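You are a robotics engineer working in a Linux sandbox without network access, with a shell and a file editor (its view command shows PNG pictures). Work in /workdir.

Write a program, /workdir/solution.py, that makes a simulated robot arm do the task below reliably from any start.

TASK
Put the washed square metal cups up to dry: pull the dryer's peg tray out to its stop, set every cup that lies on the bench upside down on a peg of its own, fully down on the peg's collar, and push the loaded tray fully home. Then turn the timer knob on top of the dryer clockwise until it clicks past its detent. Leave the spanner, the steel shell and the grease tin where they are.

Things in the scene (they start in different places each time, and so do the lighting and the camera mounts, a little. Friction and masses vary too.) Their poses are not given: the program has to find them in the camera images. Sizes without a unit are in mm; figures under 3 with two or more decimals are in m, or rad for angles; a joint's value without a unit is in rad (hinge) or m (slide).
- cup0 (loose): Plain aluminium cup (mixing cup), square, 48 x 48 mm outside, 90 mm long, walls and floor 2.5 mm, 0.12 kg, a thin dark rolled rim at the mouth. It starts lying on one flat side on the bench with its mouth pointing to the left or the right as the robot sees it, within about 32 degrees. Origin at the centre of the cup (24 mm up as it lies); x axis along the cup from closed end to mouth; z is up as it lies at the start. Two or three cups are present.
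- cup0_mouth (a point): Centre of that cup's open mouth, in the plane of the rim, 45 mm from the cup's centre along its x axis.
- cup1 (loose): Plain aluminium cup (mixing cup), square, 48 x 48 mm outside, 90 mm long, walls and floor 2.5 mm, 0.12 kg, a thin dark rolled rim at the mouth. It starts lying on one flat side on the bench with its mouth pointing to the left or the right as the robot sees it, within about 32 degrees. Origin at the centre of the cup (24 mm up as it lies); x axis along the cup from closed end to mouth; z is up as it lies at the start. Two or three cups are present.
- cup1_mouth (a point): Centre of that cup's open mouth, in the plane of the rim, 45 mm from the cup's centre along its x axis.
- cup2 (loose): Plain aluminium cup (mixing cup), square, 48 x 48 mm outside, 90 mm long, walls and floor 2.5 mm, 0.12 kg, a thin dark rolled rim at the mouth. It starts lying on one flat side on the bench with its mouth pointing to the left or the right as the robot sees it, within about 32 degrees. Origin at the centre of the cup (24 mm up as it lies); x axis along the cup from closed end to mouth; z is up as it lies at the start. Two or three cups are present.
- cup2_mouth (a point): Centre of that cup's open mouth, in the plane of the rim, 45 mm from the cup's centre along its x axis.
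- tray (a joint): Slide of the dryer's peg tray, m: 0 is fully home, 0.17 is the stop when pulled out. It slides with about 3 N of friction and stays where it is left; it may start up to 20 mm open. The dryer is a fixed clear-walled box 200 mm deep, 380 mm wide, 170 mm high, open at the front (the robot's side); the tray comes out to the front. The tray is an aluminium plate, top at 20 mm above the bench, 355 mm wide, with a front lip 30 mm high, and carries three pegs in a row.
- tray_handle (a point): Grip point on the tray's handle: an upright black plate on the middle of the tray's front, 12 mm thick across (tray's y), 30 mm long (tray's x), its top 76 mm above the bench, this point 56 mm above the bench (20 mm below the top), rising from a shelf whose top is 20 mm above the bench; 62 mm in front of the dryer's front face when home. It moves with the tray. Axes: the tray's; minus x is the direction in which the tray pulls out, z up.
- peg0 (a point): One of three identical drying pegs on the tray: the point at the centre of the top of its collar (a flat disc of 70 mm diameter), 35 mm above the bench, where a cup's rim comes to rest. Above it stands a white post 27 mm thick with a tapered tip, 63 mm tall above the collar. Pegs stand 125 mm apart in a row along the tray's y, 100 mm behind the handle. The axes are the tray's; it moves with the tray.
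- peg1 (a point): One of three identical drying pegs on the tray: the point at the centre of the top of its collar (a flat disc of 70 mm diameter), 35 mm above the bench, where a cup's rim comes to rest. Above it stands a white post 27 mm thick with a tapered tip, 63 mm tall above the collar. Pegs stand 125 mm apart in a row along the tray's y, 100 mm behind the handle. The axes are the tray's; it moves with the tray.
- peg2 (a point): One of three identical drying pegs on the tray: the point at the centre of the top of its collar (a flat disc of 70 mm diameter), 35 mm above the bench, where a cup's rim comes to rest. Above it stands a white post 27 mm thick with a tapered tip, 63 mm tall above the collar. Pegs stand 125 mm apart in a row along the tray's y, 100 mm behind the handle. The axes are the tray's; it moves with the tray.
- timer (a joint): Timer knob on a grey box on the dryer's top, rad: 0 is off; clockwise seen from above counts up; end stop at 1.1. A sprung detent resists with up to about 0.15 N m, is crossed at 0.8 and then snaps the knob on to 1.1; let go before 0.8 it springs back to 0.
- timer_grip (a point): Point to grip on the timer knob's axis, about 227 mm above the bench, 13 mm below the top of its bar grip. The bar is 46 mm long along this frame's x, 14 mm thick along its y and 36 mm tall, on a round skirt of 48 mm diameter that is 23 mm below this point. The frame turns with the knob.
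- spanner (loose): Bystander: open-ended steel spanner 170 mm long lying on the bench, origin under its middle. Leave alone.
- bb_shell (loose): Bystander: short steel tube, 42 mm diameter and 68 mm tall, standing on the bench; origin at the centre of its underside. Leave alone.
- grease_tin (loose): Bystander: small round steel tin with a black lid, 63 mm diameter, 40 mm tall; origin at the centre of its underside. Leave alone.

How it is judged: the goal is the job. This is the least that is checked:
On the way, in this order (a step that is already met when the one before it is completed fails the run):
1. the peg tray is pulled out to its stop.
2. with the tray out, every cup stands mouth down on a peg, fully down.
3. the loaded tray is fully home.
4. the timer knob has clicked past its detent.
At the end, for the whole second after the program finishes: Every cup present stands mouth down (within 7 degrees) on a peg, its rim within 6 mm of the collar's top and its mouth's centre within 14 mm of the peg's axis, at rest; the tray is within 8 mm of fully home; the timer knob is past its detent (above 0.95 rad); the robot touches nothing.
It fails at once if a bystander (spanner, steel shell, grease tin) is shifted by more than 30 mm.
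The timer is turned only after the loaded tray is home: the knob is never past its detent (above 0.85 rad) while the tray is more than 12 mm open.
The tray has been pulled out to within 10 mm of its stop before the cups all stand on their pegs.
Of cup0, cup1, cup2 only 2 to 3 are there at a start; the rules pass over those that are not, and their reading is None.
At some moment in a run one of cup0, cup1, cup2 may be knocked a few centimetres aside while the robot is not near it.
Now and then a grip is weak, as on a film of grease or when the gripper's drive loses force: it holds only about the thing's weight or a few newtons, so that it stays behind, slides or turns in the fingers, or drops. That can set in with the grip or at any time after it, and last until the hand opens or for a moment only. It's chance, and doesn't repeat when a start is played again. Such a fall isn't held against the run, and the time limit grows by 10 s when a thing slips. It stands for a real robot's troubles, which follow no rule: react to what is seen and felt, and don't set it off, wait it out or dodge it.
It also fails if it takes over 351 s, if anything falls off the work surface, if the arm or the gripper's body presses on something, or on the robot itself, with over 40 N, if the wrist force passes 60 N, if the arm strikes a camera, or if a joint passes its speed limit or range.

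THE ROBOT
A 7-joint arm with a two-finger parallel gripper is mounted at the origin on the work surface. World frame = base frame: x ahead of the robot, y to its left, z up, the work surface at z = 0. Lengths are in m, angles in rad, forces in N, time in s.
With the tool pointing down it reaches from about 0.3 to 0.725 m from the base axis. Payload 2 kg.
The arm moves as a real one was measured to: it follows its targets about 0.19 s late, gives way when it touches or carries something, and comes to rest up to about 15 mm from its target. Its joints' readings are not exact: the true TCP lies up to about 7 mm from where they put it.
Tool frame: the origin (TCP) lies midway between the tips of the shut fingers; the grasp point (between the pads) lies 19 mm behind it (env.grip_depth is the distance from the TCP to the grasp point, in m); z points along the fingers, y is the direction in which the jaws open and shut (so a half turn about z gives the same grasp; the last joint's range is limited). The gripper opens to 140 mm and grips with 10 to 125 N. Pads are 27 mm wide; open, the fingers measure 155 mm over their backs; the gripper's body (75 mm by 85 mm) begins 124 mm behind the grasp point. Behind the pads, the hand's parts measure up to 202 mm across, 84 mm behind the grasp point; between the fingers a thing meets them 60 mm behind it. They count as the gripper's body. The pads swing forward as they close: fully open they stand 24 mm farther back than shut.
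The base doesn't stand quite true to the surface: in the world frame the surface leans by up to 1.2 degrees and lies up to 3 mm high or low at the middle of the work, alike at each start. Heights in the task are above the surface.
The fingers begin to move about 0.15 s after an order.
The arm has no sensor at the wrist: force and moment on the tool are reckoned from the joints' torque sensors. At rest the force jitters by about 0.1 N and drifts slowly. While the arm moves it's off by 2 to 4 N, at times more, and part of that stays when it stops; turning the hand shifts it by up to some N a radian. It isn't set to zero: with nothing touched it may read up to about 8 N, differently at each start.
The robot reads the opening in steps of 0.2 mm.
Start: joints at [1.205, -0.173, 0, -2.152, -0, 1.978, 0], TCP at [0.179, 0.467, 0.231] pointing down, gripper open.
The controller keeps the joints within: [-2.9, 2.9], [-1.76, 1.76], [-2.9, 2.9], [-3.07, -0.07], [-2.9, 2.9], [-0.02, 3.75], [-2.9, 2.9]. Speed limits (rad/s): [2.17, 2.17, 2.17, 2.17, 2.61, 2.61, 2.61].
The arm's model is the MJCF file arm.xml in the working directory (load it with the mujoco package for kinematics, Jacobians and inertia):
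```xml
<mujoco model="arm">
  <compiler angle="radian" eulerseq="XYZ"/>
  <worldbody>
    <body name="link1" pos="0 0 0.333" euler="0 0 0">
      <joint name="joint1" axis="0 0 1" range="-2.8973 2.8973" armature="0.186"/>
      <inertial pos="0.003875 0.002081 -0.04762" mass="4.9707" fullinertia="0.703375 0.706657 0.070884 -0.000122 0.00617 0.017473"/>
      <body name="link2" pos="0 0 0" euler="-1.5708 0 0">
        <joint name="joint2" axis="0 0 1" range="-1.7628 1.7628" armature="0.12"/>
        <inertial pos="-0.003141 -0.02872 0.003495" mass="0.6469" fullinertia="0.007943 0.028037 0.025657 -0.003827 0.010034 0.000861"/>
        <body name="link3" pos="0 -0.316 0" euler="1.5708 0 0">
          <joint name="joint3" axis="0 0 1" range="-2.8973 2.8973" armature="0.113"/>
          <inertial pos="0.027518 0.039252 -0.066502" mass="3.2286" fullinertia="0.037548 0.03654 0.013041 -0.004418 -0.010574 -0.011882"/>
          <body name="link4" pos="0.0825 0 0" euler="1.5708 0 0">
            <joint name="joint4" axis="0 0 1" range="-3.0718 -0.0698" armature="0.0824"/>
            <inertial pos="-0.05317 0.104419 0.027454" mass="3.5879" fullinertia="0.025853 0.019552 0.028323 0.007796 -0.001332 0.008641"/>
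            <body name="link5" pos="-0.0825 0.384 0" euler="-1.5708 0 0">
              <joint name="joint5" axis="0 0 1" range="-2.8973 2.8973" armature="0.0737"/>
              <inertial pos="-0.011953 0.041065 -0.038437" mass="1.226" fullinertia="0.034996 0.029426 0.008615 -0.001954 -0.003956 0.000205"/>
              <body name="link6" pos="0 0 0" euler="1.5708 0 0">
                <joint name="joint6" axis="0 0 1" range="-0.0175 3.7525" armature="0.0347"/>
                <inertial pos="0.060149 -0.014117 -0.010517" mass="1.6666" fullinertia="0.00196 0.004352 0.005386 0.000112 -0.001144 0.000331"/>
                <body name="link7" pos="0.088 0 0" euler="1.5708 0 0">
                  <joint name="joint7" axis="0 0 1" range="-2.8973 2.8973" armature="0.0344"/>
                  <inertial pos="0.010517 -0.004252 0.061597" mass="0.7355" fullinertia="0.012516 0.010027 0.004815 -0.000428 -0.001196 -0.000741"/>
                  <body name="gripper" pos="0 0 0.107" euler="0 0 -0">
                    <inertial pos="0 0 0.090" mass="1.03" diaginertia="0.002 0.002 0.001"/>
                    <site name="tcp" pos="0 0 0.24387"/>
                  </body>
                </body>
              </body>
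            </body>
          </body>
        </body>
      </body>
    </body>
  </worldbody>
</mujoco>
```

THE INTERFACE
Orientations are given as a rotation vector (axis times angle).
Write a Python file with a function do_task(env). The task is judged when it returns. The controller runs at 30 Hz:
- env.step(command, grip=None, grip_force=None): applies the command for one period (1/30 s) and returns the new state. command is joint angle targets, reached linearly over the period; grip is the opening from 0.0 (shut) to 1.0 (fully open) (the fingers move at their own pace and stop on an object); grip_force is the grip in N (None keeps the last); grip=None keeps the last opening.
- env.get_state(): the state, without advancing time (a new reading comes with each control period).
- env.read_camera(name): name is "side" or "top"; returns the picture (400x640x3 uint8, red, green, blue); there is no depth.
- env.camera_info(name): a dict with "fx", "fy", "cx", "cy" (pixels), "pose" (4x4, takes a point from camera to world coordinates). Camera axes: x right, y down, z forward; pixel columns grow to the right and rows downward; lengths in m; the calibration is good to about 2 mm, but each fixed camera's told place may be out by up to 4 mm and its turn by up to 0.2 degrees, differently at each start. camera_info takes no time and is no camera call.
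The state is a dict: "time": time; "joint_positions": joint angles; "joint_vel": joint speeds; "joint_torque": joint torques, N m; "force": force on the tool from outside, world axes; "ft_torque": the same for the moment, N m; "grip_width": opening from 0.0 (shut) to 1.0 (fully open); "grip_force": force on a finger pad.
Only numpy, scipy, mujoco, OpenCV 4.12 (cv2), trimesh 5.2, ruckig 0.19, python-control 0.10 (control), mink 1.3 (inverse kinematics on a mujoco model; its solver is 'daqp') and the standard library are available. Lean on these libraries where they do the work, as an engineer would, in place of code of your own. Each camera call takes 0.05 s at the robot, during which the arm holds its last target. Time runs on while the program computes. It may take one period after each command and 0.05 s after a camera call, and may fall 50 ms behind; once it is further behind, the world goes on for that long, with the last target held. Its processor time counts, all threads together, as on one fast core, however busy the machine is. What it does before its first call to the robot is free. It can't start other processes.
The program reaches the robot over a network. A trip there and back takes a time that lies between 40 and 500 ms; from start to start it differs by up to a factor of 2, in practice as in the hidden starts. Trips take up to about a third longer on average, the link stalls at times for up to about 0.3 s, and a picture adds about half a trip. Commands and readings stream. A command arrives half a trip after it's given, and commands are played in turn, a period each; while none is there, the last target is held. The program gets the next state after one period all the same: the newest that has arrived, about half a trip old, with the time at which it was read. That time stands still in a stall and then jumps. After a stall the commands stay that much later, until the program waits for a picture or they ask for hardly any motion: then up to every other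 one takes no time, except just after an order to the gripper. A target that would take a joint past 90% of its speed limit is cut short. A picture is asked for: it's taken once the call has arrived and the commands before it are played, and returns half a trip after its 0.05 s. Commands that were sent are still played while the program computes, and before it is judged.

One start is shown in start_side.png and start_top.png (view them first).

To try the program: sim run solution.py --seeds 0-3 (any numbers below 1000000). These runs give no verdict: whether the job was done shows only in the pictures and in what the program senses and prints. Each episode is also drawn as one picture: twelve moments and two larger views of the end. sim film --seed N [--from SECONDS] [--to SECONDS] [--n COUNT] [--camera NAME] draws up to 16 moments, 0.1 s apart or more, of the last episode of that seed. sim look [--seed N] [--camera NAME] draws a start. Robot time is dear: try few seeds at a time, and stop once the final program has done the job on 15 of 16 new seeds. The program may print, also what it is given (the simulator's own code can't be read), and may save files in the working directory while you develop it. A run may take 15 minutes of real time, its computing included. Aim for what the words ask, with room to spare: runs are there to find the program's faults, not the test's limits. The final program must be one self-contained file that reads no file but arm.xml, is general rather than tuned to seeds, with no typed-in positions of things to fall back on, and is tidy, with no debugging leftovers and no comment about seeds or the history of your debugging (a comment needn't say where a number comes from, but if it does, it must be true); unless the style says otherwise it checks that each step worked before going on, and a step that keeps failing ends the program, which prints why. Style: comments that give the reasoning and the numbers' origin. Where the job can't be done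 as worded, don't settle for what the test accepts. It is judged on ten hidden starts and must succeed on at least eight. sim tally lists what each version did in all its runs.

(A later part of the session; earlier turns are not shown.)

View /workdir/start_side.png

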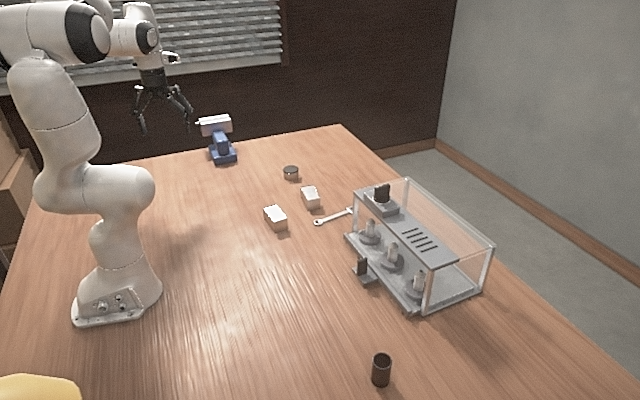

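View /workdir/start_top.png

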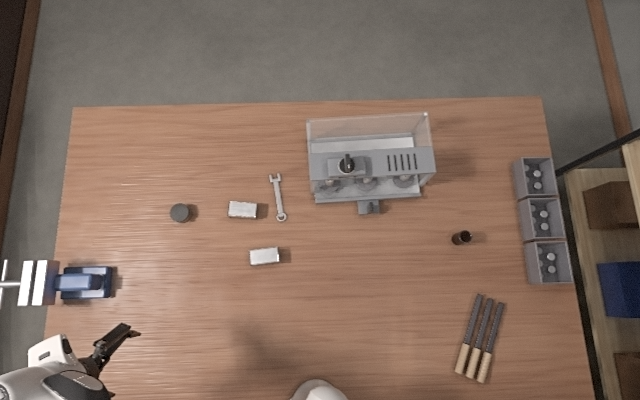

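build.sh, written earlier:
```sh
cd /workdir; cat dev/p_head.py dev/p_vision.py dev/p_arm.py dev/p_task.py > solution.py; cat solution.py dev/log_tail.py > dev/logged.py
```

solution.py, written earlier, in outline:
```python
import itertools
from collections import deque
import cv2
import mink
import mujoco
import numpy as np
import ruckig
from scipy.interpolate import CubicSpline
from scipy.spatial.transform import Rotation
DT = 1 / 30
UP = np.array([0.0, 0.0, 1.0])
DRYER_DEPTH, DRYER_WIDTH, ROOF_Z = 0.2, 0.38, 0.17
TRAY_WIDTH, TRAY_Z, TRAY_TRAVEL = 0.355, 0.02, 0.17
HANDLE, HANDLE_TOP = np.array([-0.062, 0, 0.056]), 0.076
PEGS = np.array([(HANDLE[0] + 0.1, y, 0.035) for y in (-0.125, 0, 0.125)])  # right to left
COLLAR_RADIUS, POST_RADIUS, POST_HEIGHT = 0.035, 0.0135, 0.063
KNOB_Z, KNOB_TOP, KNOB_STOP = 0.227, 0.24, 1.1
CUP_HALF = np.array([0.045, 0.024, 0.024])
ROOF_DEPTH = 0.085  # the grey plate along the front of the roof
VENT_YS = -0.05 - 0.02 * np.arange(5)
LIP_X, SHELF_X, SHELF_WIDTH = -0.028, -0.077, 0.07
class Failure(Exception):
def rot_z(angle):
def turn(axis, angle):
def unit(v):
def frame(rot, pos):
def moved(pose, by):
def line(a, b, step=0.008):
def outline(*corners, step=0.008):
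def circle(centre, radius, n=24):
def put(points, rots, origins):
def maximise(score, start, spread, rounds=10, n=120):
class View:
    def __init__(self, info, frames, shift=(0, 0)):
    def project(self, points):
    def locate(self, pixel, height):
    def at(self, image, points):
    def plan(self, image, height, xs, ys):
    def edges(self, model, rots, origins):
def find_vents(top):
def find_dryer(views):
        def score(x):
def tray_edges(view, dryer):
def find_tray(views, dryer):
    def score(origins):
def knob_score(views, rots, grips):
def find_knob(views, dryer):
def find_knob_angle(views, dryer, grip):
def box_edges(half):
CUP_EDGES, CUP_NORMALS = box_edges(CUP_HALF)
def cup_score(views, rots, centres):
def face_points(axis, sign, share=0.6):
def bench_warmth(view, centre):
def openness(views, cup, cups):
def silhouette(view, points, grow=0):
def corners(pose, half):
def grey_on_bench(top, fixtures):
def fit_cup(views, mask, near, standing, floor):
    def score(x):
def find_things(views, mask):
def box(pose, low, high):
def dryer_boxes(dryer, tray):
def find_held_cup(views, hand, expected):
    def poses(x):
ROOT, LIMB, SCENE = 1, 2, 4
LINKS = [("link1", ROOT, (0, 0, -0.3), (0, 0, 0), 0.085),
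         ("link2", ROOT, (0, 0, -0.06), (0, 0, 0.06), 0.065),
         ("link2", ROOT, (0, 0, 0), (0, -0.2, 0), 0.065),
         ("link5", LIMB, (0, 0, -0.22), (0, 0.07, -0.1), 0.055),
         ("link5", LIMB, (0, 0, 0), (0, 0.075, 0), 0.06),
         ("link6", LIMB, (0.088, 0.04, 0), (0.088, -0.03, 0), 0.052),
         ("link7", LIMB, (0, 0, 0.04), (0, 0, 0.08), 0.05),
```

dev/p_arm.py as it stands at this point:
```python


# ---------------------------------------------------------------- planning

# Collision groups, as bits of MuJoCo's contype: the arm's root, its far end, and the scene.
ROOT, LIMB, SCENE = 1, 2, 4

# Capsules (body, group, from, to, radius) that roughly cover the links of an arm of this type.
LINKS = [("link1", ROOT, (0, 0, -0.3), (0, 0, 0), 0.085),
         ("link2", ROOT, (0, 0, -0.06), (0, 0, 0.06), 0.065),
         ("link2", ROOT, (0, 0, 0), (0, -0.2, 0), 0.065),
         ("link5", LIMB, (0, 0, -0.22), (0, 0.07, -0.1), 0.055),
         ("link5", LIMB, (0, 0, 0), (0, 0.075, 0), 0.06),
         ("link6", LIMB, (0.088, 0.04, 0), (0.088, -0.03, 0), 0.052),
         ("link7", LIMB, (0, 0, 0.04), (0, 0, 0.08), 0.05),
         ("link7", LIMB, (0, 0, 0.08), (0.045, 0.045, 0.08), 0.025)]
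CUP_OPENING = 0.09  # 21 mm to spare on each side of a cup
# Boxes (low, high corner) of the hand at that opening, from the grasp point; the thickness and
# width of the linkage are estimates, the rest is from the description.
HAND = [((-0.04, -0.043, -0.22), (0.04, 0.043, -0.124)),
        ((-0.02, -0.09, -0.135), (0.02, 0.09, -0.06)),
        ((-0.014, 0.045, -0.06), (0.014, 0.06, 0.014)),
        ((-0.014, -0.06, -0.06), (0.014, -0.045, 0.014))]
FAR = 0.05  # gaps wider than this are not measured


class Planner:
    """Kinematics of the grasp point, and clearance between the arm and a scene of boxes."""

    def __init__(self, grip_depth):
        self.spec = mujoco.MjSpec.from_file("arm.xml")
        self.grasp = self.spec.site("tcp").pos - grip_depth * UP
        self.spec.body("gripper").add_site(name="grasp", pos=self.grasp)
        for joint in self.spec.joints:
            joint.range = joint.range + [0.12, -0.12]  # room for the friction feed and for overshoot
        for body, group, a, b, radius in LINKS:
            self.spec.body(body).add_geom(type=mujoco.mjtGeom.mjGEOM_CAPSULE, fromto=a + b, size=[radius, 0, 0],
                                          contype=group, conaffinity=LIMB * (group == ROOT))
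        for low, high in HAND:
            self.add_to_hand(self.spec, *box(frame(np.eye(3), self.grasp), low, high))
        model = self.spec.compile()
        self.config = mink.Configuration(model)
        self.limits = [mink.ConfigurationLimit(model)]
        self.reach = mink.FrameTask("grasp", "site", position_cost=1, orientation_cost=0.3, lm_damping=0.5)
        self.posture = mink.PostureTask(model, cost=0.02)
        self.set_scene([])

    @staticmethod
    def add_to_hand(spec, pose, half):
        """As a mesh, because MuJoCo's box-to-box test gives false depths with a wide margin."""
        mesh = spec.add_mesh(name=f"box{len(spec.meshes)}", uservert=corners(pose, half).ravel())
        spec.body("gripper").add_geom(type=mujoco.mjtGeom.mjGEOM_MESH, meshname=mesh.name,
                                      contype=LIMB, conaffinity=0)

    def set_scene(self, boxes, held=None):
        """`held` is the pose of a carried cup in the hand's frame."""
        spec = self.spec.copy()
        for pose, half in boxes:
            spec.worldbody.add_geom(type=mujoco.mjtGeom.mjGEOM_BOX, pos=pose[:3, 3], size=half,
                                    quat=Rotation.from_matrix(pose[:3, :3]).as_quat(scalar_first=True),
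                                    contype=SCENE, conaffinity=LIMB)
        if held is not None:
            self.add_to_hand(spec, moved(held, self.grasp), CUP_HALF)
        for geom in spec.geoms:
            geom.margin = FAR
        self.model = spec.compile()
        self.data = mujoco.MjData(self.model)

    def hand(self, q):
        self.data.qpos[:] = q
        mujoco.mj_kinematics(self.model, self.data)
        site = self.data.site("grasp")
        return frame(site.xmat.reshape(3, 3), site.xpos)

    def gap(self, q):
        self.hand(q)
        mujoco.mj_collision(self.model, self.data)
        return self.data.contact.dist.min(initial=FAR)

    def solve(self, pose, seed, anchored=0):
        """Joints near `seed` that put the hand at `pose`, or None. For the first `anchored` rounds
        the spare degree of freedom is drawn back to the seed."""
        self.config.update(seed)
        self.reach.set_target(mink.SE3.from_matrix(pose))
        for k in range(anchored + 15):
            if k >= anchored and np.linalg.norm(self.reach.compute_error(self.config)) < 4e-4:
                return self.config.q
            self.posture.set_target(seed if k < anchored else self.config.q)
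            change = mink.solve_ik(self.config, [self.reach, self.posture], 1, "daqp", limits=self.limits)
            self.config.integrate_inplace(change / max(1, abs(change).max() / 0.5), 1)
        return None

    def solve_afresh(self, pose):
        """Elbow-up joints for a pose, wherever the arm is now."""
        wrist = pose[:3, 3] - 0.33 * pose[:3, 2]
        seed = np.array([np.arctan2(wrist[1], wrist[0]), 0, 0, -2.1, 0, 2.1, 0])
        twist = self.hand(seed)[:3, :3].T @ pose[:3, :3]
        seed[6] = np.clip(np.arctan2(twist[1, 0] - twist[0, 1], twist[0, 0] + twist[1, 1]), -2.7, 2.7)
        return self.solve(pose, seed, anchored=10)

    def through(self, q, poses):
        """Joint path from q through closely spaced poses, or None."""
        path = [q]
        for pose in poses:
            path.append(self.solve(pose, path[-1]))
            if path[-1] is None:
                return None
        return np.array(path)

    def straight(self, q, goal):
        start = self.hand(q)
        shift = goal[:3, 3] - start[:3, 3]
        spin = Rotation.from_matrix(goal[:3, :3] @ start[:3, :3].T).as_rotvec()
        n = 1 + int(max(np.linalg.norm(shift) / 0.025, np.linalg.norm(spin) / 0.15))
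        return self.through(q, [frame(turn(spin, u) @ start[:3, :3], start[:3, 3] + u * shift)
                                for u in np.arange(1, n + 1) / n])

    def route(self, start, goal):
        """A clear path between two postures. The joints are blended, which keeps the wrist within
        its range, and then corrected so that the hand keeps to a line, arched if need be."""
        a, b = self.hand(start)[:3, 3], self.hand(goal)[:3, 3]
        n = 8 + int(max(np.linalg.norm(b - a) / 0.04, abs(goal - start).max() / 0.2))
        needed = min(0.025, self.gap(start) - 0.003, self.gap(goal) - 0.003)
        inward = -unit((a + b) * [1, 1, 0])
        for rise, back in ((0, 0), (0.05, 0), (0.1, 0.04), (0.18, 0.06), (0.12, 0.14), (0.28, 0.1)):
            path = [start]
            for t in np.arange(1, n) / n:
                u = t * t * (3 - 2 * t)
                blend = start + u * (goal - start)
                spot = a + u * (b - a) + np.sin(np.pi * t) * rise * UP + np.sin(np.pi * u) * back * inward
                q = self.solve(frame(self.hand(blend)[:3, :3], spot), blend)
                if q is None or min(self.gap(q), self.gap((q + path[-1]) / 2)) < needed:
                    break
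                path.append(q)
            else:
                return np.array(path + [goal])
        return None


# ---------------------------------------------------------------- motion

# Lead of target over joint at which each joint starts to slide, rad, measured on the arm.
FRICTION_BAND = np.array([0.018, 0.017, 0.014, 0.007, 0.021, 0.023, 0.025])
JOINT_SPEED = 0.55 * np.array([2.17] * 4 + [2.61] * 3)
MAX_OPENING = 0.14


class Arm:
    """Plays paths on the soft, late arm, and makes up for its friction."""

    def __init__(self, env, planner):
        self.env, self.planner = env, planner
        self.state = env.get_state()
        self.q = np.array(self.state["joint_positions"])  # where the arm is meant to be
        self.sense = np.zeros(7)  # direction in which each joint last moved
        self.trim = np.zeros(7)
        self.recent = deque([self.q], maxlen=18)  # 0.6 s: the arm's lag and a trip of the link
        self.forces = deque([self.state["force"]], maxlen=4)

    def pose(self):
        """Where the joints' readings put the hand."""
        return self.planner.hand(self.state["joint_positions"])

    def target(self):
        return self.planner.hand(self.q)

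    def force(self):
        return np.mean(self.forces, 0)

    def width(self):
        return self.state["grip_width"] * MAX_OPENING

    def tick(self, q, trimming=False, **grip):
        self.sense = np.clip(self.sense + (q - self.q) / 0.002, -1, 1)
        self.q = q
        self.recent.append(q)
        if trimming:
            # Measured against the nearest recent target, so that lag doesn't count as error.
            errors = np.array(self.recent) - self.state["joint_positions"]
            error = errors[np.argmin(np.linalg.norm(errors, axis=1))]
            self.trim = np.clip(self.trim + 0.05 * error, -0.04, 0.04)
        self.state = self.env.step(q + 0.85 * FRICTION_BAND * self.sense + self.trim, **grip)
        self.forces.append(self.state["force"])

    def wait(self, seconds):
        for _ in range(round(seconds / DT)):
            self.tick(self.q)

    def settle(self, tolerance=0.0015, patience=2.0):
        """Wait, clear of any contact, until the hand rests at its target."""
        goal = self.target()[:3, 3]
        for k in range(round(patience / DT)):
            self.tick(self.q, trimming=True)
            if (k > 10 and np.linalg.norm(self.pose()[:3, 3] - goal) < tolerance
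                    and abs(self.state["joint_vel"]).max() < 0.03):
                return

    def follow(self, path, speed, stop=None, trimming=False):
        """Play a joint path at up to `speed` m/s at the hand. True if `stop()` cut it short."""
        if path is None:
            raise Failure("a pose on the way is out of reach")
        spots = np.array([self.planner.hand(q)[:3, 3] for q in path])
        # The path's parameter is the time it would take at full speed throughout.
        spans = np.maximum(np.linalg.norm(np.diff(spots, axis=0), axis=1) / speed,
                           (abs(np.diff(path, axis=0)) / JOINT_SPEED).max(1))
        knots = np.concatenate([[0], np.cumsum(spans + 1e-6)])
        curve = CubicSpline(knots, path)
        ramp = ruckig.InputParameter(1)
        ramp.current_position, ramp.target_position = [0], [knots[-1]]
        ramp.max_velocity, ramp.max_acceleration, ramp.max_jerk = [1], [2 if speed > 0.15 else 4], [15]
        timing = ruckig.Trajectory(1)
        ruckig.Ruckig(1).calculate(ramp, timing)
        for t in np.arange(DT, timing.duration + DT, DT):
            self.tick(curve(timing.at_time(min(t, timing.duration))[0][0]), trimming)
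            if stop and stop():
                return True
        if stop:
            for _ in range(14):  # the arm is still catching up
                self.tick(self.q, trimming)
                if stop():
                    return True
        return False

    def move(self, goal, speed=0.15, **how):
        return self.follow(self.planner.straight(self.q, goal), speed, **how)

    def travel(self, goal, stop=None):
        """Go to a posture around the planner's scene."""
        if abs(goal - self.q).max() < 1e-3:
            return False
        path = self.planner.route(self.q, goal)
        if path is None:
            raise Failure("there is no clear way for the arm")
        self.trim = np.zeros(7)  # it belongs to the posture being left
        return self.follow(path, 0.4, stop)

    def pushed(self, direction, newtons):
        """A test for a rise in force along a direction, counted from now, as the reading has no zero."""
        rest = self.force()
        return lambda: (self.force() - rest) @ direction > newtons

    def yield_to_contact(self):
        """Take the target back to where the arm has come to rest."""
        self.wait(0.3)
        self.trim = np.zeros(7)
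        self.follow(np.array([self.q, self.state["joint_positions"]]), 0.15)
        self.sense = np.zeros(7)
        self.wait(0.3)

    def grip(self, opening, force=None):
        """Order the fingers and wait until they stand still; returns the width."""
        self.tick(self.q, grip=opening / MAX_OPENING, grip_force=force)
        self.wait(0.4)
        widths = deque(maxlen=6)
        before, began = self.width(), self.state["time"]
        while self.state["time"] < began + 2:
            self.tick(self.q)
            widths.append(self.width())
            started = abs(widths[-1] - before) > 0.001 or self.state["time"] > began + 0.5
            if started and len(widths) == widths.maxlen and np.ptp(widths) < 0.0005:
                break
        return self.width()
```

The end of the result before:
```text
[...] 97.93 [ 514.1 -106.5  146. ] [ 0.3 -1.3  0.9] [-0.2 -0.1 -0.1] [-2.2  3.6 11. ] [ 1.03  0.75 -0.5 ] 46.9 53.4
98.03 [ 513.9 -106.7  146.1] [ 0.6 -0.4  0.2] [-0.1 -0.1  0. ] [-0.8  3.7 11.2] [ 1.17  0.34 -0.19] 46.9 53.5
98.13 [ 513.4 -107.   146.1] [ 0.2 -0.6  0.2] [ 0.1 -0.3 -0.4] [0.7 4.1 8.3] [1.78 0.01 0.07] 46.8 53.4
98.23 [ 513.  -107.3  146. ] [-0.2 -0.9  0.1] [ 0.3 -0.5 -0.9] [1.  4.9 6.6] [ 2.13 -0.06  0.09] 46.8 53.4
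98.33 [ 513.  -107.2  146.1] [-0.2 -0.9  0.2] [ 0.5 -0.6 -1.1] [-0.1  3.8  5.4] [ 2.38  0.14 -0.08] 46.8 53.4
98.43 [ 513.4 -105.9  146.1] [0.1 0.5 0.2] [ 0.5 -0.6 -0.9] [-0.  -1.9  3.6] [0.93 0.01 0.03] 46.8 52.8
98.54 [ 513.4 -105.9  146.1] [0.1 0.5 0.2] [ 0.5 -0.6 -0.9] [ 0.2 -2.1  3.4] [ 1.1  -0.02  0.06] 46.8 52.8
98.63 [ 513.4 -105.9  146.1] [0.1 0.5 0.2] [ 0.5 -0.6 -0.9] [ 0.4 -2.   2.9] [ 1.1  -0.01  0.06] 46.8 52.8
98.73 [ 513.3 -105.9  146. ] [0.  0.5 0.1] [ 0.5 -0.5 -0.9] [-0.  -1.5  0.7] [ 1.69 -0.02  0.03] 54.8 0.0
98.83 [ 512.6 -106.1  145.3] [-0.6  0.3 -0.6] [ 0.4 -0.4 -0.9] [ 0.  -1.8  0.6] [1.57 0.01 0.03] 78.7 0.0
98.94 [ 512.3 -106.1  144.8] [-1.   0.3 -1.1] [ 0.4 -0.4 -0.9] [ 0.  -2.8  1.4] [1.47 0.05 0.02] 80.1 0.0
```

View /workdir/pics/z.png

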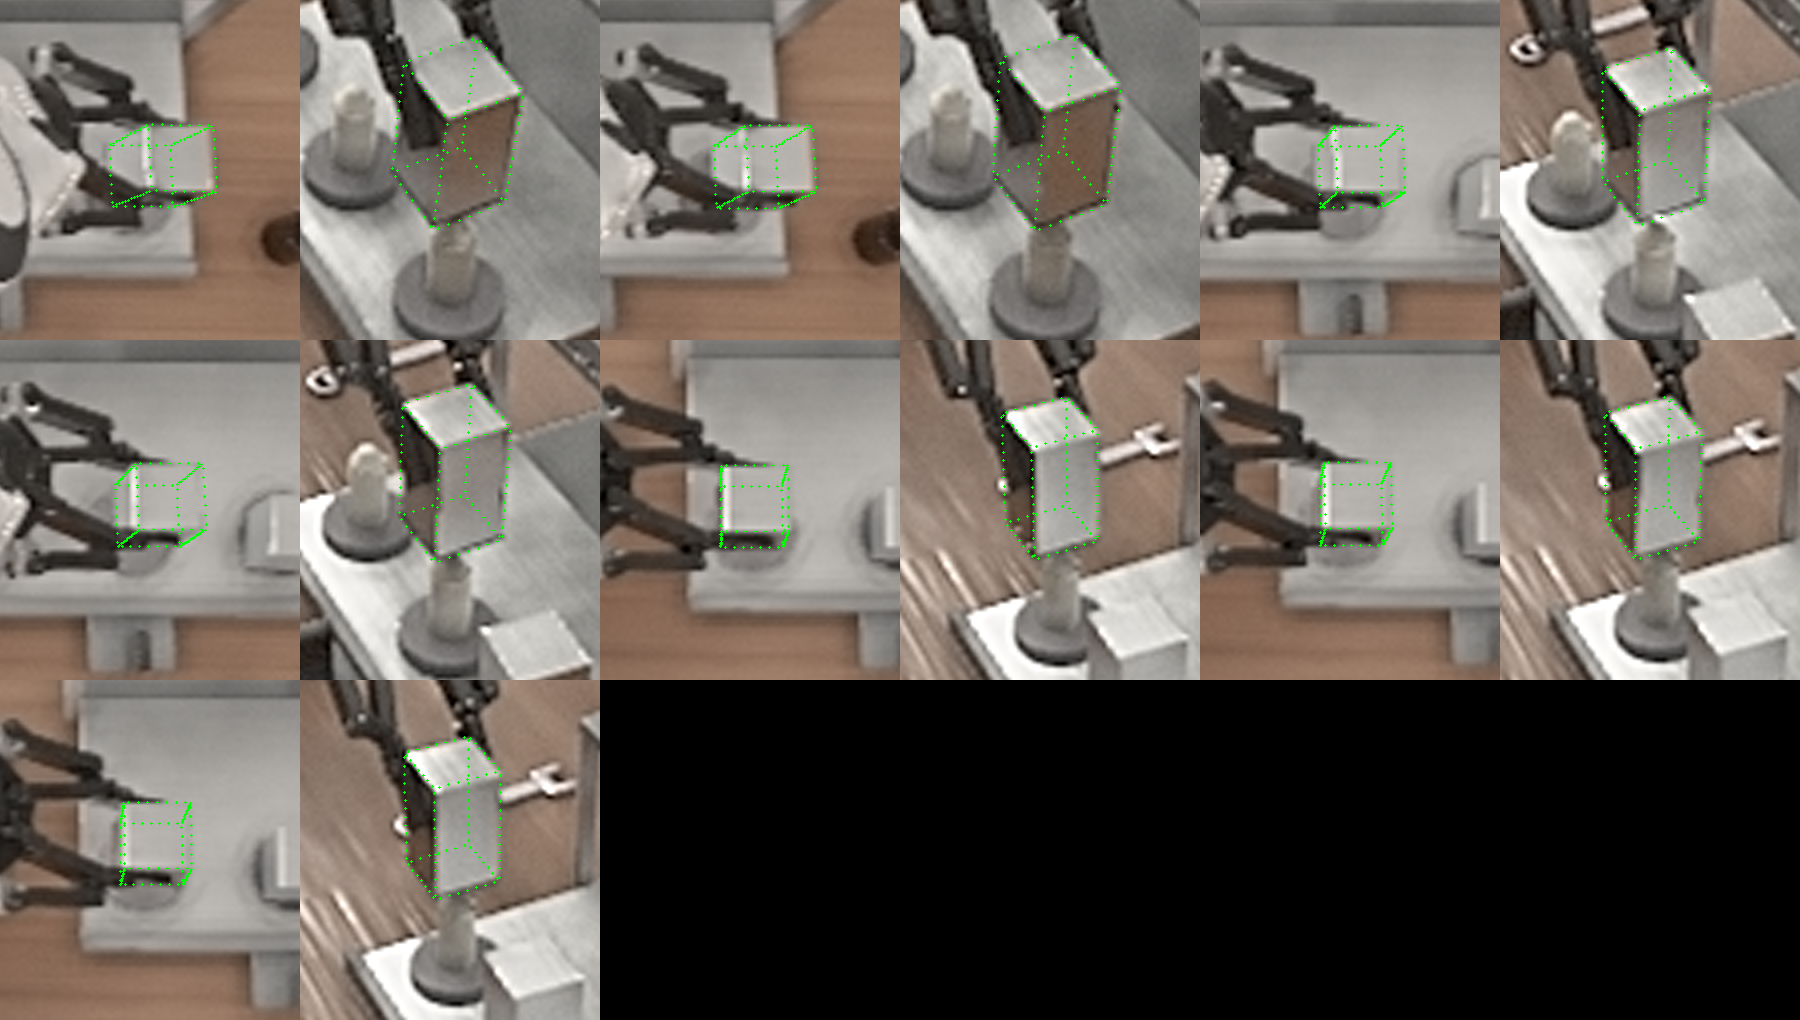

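```bash
cd /workdir; cat > dev/sur.py <<'E'
import sys,pickle; sys.path[:0]=['dev','.']
import numpy as np, mujoco
from scipy.optimize import least_squares
from multiprocessing import Pool
np.set_printoptions(suppress=True,precision=3,linewidth=200)
m=mujoco.MjModel.from_xml_path('/workdir/arm.xml'); m.opt.gravity[:]=0; H=1/240; m.opt.timestep=H; m.opt.integrator=3
m.dof_solref[:]=[.009,1]; m.dof_solimp[:,:2]=.999
fl=m.body('gripper').id
class Sim:
    def __init__(s,x,q0,load=0):
        s.x=x; s.d=mujoco.MjData(m); s.d.qpos[:]=q0; mujoco.mj_forward(m,s.d); s.J=np.zeros((6,7)); s.F=np.zeros(3)
        s.Kq=np.array([40,30,50,25,35,25,10.])*x[21:28]
    def run(s,us):
        x,d=s.x,s.d; m.dof_frictionloss[:]=x[:7]; m.dof_damping[:]=x[7:14]
        mujoco.mj_jacBody(m,d,s.J[:3],s.J[3:],fl); A=s.J[:3].T@s.J[:3];B=s.J[3:].T@s.J[3:]
        K=np.diag(s.Kq)+x[14]*100*A+x[15]*10*B; D=x[16]*10*A+x[17]*B
        jp=np.zeros((3,7)); mujoco.mj_jacSite(m,d,jp,None,0); ext=jp.T@s.F
        for u in us:
            d.qfrc_applied[:]=K@(u-d.qpos)-D@d.qvel+ext; mujoco.mj_step(m,d)
        return d.qpos.copy()
def segs():
    log,_=pickle.load(open('data/id.pkl','rb'))
    S=[(np.array([s['time'] for _,_,s in log]),np.array([q+b for q,b,s in log]),np.array([s['joint_positions'] for _,_,s in log]),[(0,34)],18,0)]
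    L=pickle.load(open('data/run_86482.pkl','rb'))['log']
    a=(np.array([l[2]['time'] for l in L]),np.array([l[0] for l in L]),np.array([l[2]['joint_positions'] for l in L]))
    S.append(a+([(22.5,29),(50,55.5),(77,82.5)],19,0)); S.append(a+([(35.6,42),(62,68.5),(88.5,96.8)],19,1.18))
    return S
SEG=segs()
def res(x):
    out=[]
    for t,u,q,spans,k,w in SEG:
        # a pause holds the last target
        tt=[];uu=[]
        for i in range(len(t)):
            if i and t[i]-t[i-1]>.3: tt.append(t[i]-1/30);uu.append(u[i-1])
            tt.append(t[i]);uu.append(u[i])
        tt=np.maximum.accumulate(tt);uu=np.array(uu)
        for a,b in spans:
            g=np.arange(a,b,H); U=np.array([np.interp(g-x[k]*.1,tt,uu[:,j]) for j in range(7)]).T
            Q=np.array([np.interp(g,t,q[:,j]) for j in range(7)]).T
            s=Sim(x,Q[0]); s.F[2]=-w
            for i in range(0,len(g)-9,8): out.append(s.run(U[i:i+8])-Q[i+8])
    return np.r_[np.ravel(out)*100,(x[21:28]-1)*3]
if __name__=='__main__':
    x=np.r_[.73,.52,.7,.18,.73,.58,.25,4,6,5,5,3,2,1,2,1,2,1,1.5,1.5,0,np.ones(7)]
    P=Pool(4)
    def jac(x):
        h=.02*np.maximum(abs(x),.3); R=P.map(res,[x]+[x+h[i]*np.eye(len(x))[i] for i in range(len(x))])
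        return np.array([(r-R[0])/hh for r,hh in zip(R[1:],h)]).T
    r=least_squares(res,x,jac,bounds=(-1e-3,np.inf),loss='soft_l1',f_scale=.3,max_nfev=30,x_scale=np.maximum(x,.3))
    print(r.cost,np.median(abs(r.fun)),np.std(r.fun)); print(r.x[:7],r.x[7:14],r.x[14:21],r.x[21:],sep='\n'); np.save('data/x.npy',r.x)
E
OMP_NUM_THREADS=1 timeout 1500 python dev/sur.py
```

```text
512.3315698675918 0.15651664678824062 0.37862054158561026
[0.605 0.607 0.62  0.528 0.606 0.435 0.254]
[4.514 9.409 6.646 2.335 3.331 2.272 1.21 ]
[3.211 0.819 3.387 1.216 1.875 1.881 5.592]
[0.739 1.378 0.887 0.16  0.718 0.783 0.762]
```

```bash
cd /workdir; cp data/x.npy data/x_free.npy; sed -i 's/(x\[21:28\]-1)\*3\]/(x[21:28]-1)*300]/; s/x=np.r_\[.73.*/x=np.r_[.8,.6,.8,1.,.8,.6,.3,4,6,5,5,3,2,1,4,1.5,3.7,2,1.8,1.8,0,np.ones(7)]/' dev/sur.py; OMP_NUM_THREADS=1 timeout 1500 python dev/sur.py
python - <<'E'
import sys; sys.path[:0]=['dev']
from sur import *
for f in('x_free','x'):
    r=res(np.load(f'data/{f}.npy'))[:-7].reshape(-1,7)*10; print(r[:1010].std(0),r[1010:1530].std(0),r[1530:].std(0),r[1530:].mean(0))
E
```

```text
598.008958358169 0.18964911416905483 0.4040896977812789
[0.728 0.566 0.74  0.704 0.839 0.584 0.34 ]
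[5.565 8.079 6.98  6.659 4.212 2.485 1.462]
[ 3.477  1.173  3.158  1.595  2.002  1.999 -0.   ]
[0.998 1.002 1.001 0.999 0.998 0.999 1.   ]
[2.534 3.124 2.004 2.791 5.69  1.5   6.905] [2.461 3.376 1.813 1.956 1.789 2.758 2.451] [1.356 4.477 1.352 0.935 2.045 2.144 3.188] [ 2.575 -4.759 -1.924  0.09   0.404 -0.038 -1.005]
[2.479 4.295 2.108 2.405 5.742 1.413 6.946] [2.609 2.573 1.749 1.502 1.676 2.482 1.731] [1.36  4.936 1.341 2.206 1.979 2.39  3.325] [ 2.734 -4.079 -1.765  1.898 -0.595 -1.377 -0.967]
```

```bash
cd /workdir; python - <<'E'
s=open('dev/p_arm.py').read()
a=s.index('# Lead of target');b=s.index('JOINT_SPEED')
s=s[:a]+'''# The arm acts as springs at the joints and at the flange, with dry friction in the joints.
# These values reproduce its logged motion to about 0.003 rad.
JOINT_STIFFNESS = np.array([40, 30, 50, 25, 35, 25, 10])  # N m/rad
FLANGE_STIFFNESS = np.array([350] * 3 + [12] * 3)  # N/m and N m/rad
FRICTION = np.array([0.73, 0.57, 0.74, 0.70, 0.84, 0.58, 0.34])  # N m
G=dict(ki=.05,kp=0,ff=.9,flip=.002)
'''+s[b:]
s=s.replace('''    def gap(self, q):''','''    def flange_jacobian(self, q):
        self.hand(q)
        mujoco.mj_comPos(self.model, self.data)
        jacobian = np.zeros((6, 7))
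        mujoco.mj_jacBody(self.model, self.data, jacobian[:3], jacobian[3:], self.model.body("gripper").id)
        return jacobian

    def gap(self, q):''')
a=s.index('    def tick');b=s.index('    def wait')
s=s[:a]+'''    def tick(self, q, trimming=False, **grip):
        jacobian = self.planner.flange_jacobian(q)
        stiffness = np.diag(JOINT_STIFFNESS) + jacobian.T * FLANGE_STIFFNESS @ jacobian
        self.sense = np.clip(self.sense + (q - self.q) / G['flip'], -1, 1)
        self.q = q
        self.recent.append(q)
        error = np.zeros(7)
        if trimming:
            # Measured against the nearest recent target, so that lag doesn't count as error.
            errors = np.array(self.recent) - self.state["joint_positions"]
            error = errors[np.argmin(np.linalg.norm(errors, axis=1))]
            # The integral first uses up the friction band, or a reversal would count it twice.
            wanted = self.sense + G['ki'] * (stiffness @ error) / FRICTION
            self.sense = np.clip(wanted, -1, 1)
            self.trim = np.clip(self.trim + wanted - self.sense, -2, 2)
        lead = np.linalg.solve(stiffness, FRICTION * (G['ff'] * self.sense + self.trim)) + G['kp'] * error
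        self.state = self.env.step(q + lead, **grip)
        self.forces.append(self.state["force"])

'''+s[b:]
open('dev/p_arm.py','w').write(s)
E
sh dev/build.sh
cat > dev/tune.py <<'E'
import sys; sys.path[:0]=['dev','.']
from sur import *
import solution as S
from collections import deque
class Env:
    def __init__(s,x,q,dl): s.sim=Sim(x,q); s.us=deque([q]*(dl+1)); s.t=0; s.last=q; s.tr=[]
    def get_state(s): return dict(time=s.t,joint_positions=s.sim.d.qpos.copy(),joint_vel=s.sim.d.qvel.copy(),force=np.zeros(3))
    def step(s,u,**k):
        s.us.append(u); n=s.us.popleft(); s.sim.run([s.last+(n-s.last)*(i+1)/8 for i in range(8)]); s.last=n; s.t+=1/30; s.tr.append(s.sim.d.qpos.copy()); return s.get_state()
def trial(g):
    S.G.update(g); P=S.Planner(.0188); rng=np.random.default_rng(0); out=[]
    for k in range(16):
        x=np.load('data/x_free.npy' if k%2 else 'data/x.npy'); x[:7]*=rng.uniform(.8,1.2,7)
        z=S.unit(np.array([0,-1,-1.]) if k%4<3 else np.array([.2,1,-1])); y=S.unit(np.cross(z,S.UP)); p=np.array([.52,rng.uniform(-.35,0) if k%4<3 else .25,.17])
        pose=S.tool(z,y,p); e=Env(x,P.solve_afresh(S.tool(-S.UP,y,[.45,.3,.15])),int(rng.integers(3,7))); e.sim.F[2]=-1.2*(k%4<3)
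        a=S.Arm(e,P); a.travel(P.solve_afresh(pose)); t=e.t; a.settle(patience=3); t1=e.t-t; e1=np.linalg.norm(a.pose()[:3,3]-p)
        pose=S.moved(pose,rng.normal(0,.005,3)); a.move(pose,trimming=True); t=e.t; a.settle(patience=3); t2=e.t-t; e2=np.linalg.norm(a.pose()[:3,3]-pose[:3,3])
        n=len(e.tr); a.move(S.moved(pose,-.09*S.UP),g.get('v',.04),trimming=g.get('trim',True)); a.wait(.4)
        D=np.array([P.hand(q)[:3,3]-pose[:3,3] for q in e.tr[n:]]); lat=np.linalg.norm(D[:,:2],axis=1)
        out.append((t1,e1*1e3,t2,e2*1e3,lat[D[:,2]>-.04].max()*1e3,lat.max()*1e3))
    return g,np.mean(out,0),np.max(out,0)
if __name__=='__main__':
    base=dict(ki=.05,kp=0,ff=.9,flip=.002)
    V=[{},dict(trim=False),dict(ki=.08),dict(kp=.4),dict(kp=.4,ki=.08),dict(kp=.7,ki=.08),dict(kp=.4,ki=.12),dict(kp=.4,ki=.08,flip=.0005),dict(kp=.4,ki=.08,ff=.7),dict(kp=.4,ki=.08,ff=1),dict(kp=.4,ki=.08,v=.025),dict(kp=.4,ki=.08,v=.07)]
    for v,(g,a,b) in zip(V,Pool(4).map(trial,[{**base,**v} for v in V])): print(a.round(1),b.round(1),v)
E
OMP_NUM_THREADS=1 python dev/tune.py
```

```text
[1.7 1.6 1.3 1.5 1.9 2. ] [3.  3.  3.  2.2 3.4 3.4] {}
[1.7 1.6 1.3 1.5 2.1 2.4] [3.  3.  3.  2.2 4.1 4.7] {'trim': False}
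[2.1 1.4 1.1 1.4 1.9 2.1] [3.  2.  3.  1.6 3.5 3.5] {'ki': 0.08}
[2.1 1.6 0.7 1.2 1.5 1.7] [3.  2.2 2.4 1.5 2.8 2.8] {'kp': 0.4}
[1.9 1.4 1.  1.3 1.6 1.7] [3.  1.5 3.  1.9 2.1 2.1] {'kp': 0.4, 'ki': 0.08}
[1.7 1.4 0.8 1.1 1.4 1.5] [2.5 1.5 2.1 1.5 2.4 2.4] {'kp': 0.7, 'ki': 0.08}
[2.1 1.6 1.3 1.2 2.  2.3] [3.  2.5 2.6 1.5 4.  4. ] {'kp': 0.4, 'ki': 0.12}
[1.9 1.4 0.6 1.2 1.5 1.6] [3.  1.6 1.6 1.6 2.2 2.2] {'kp': 0.4, 'ki': 0.08, 'flip': 0.0005}
[2.1 1.6 0.5 1.3 2.1 2.2] [3.  2.9 0.9 1.5 3.8 3.8] {'kp': 0.4, 'ki': 0.08, 'ff': 0.7}
[1.9 1.5 1.  1.2 1.6 1.8] [3.  2.1 3.  2.4 2.5 2.5] {'kp': 0.4, 'ki': 0.08, 'ff': 1}
[1.9 1.4 1.  1.3 1.5 1.6] [3.  1.5 3.  1.9 2.1 2.1] {'kp': 0.4, 'ki': 0.08, 'v': 0.025}
[1.9 1.4 1.  1.3 1.8 2.2] [3.  1.5 3.  1.9 2.7 2.9] {'kp': 0.4, 'ki': 0.08, 'v': 0.07}
```

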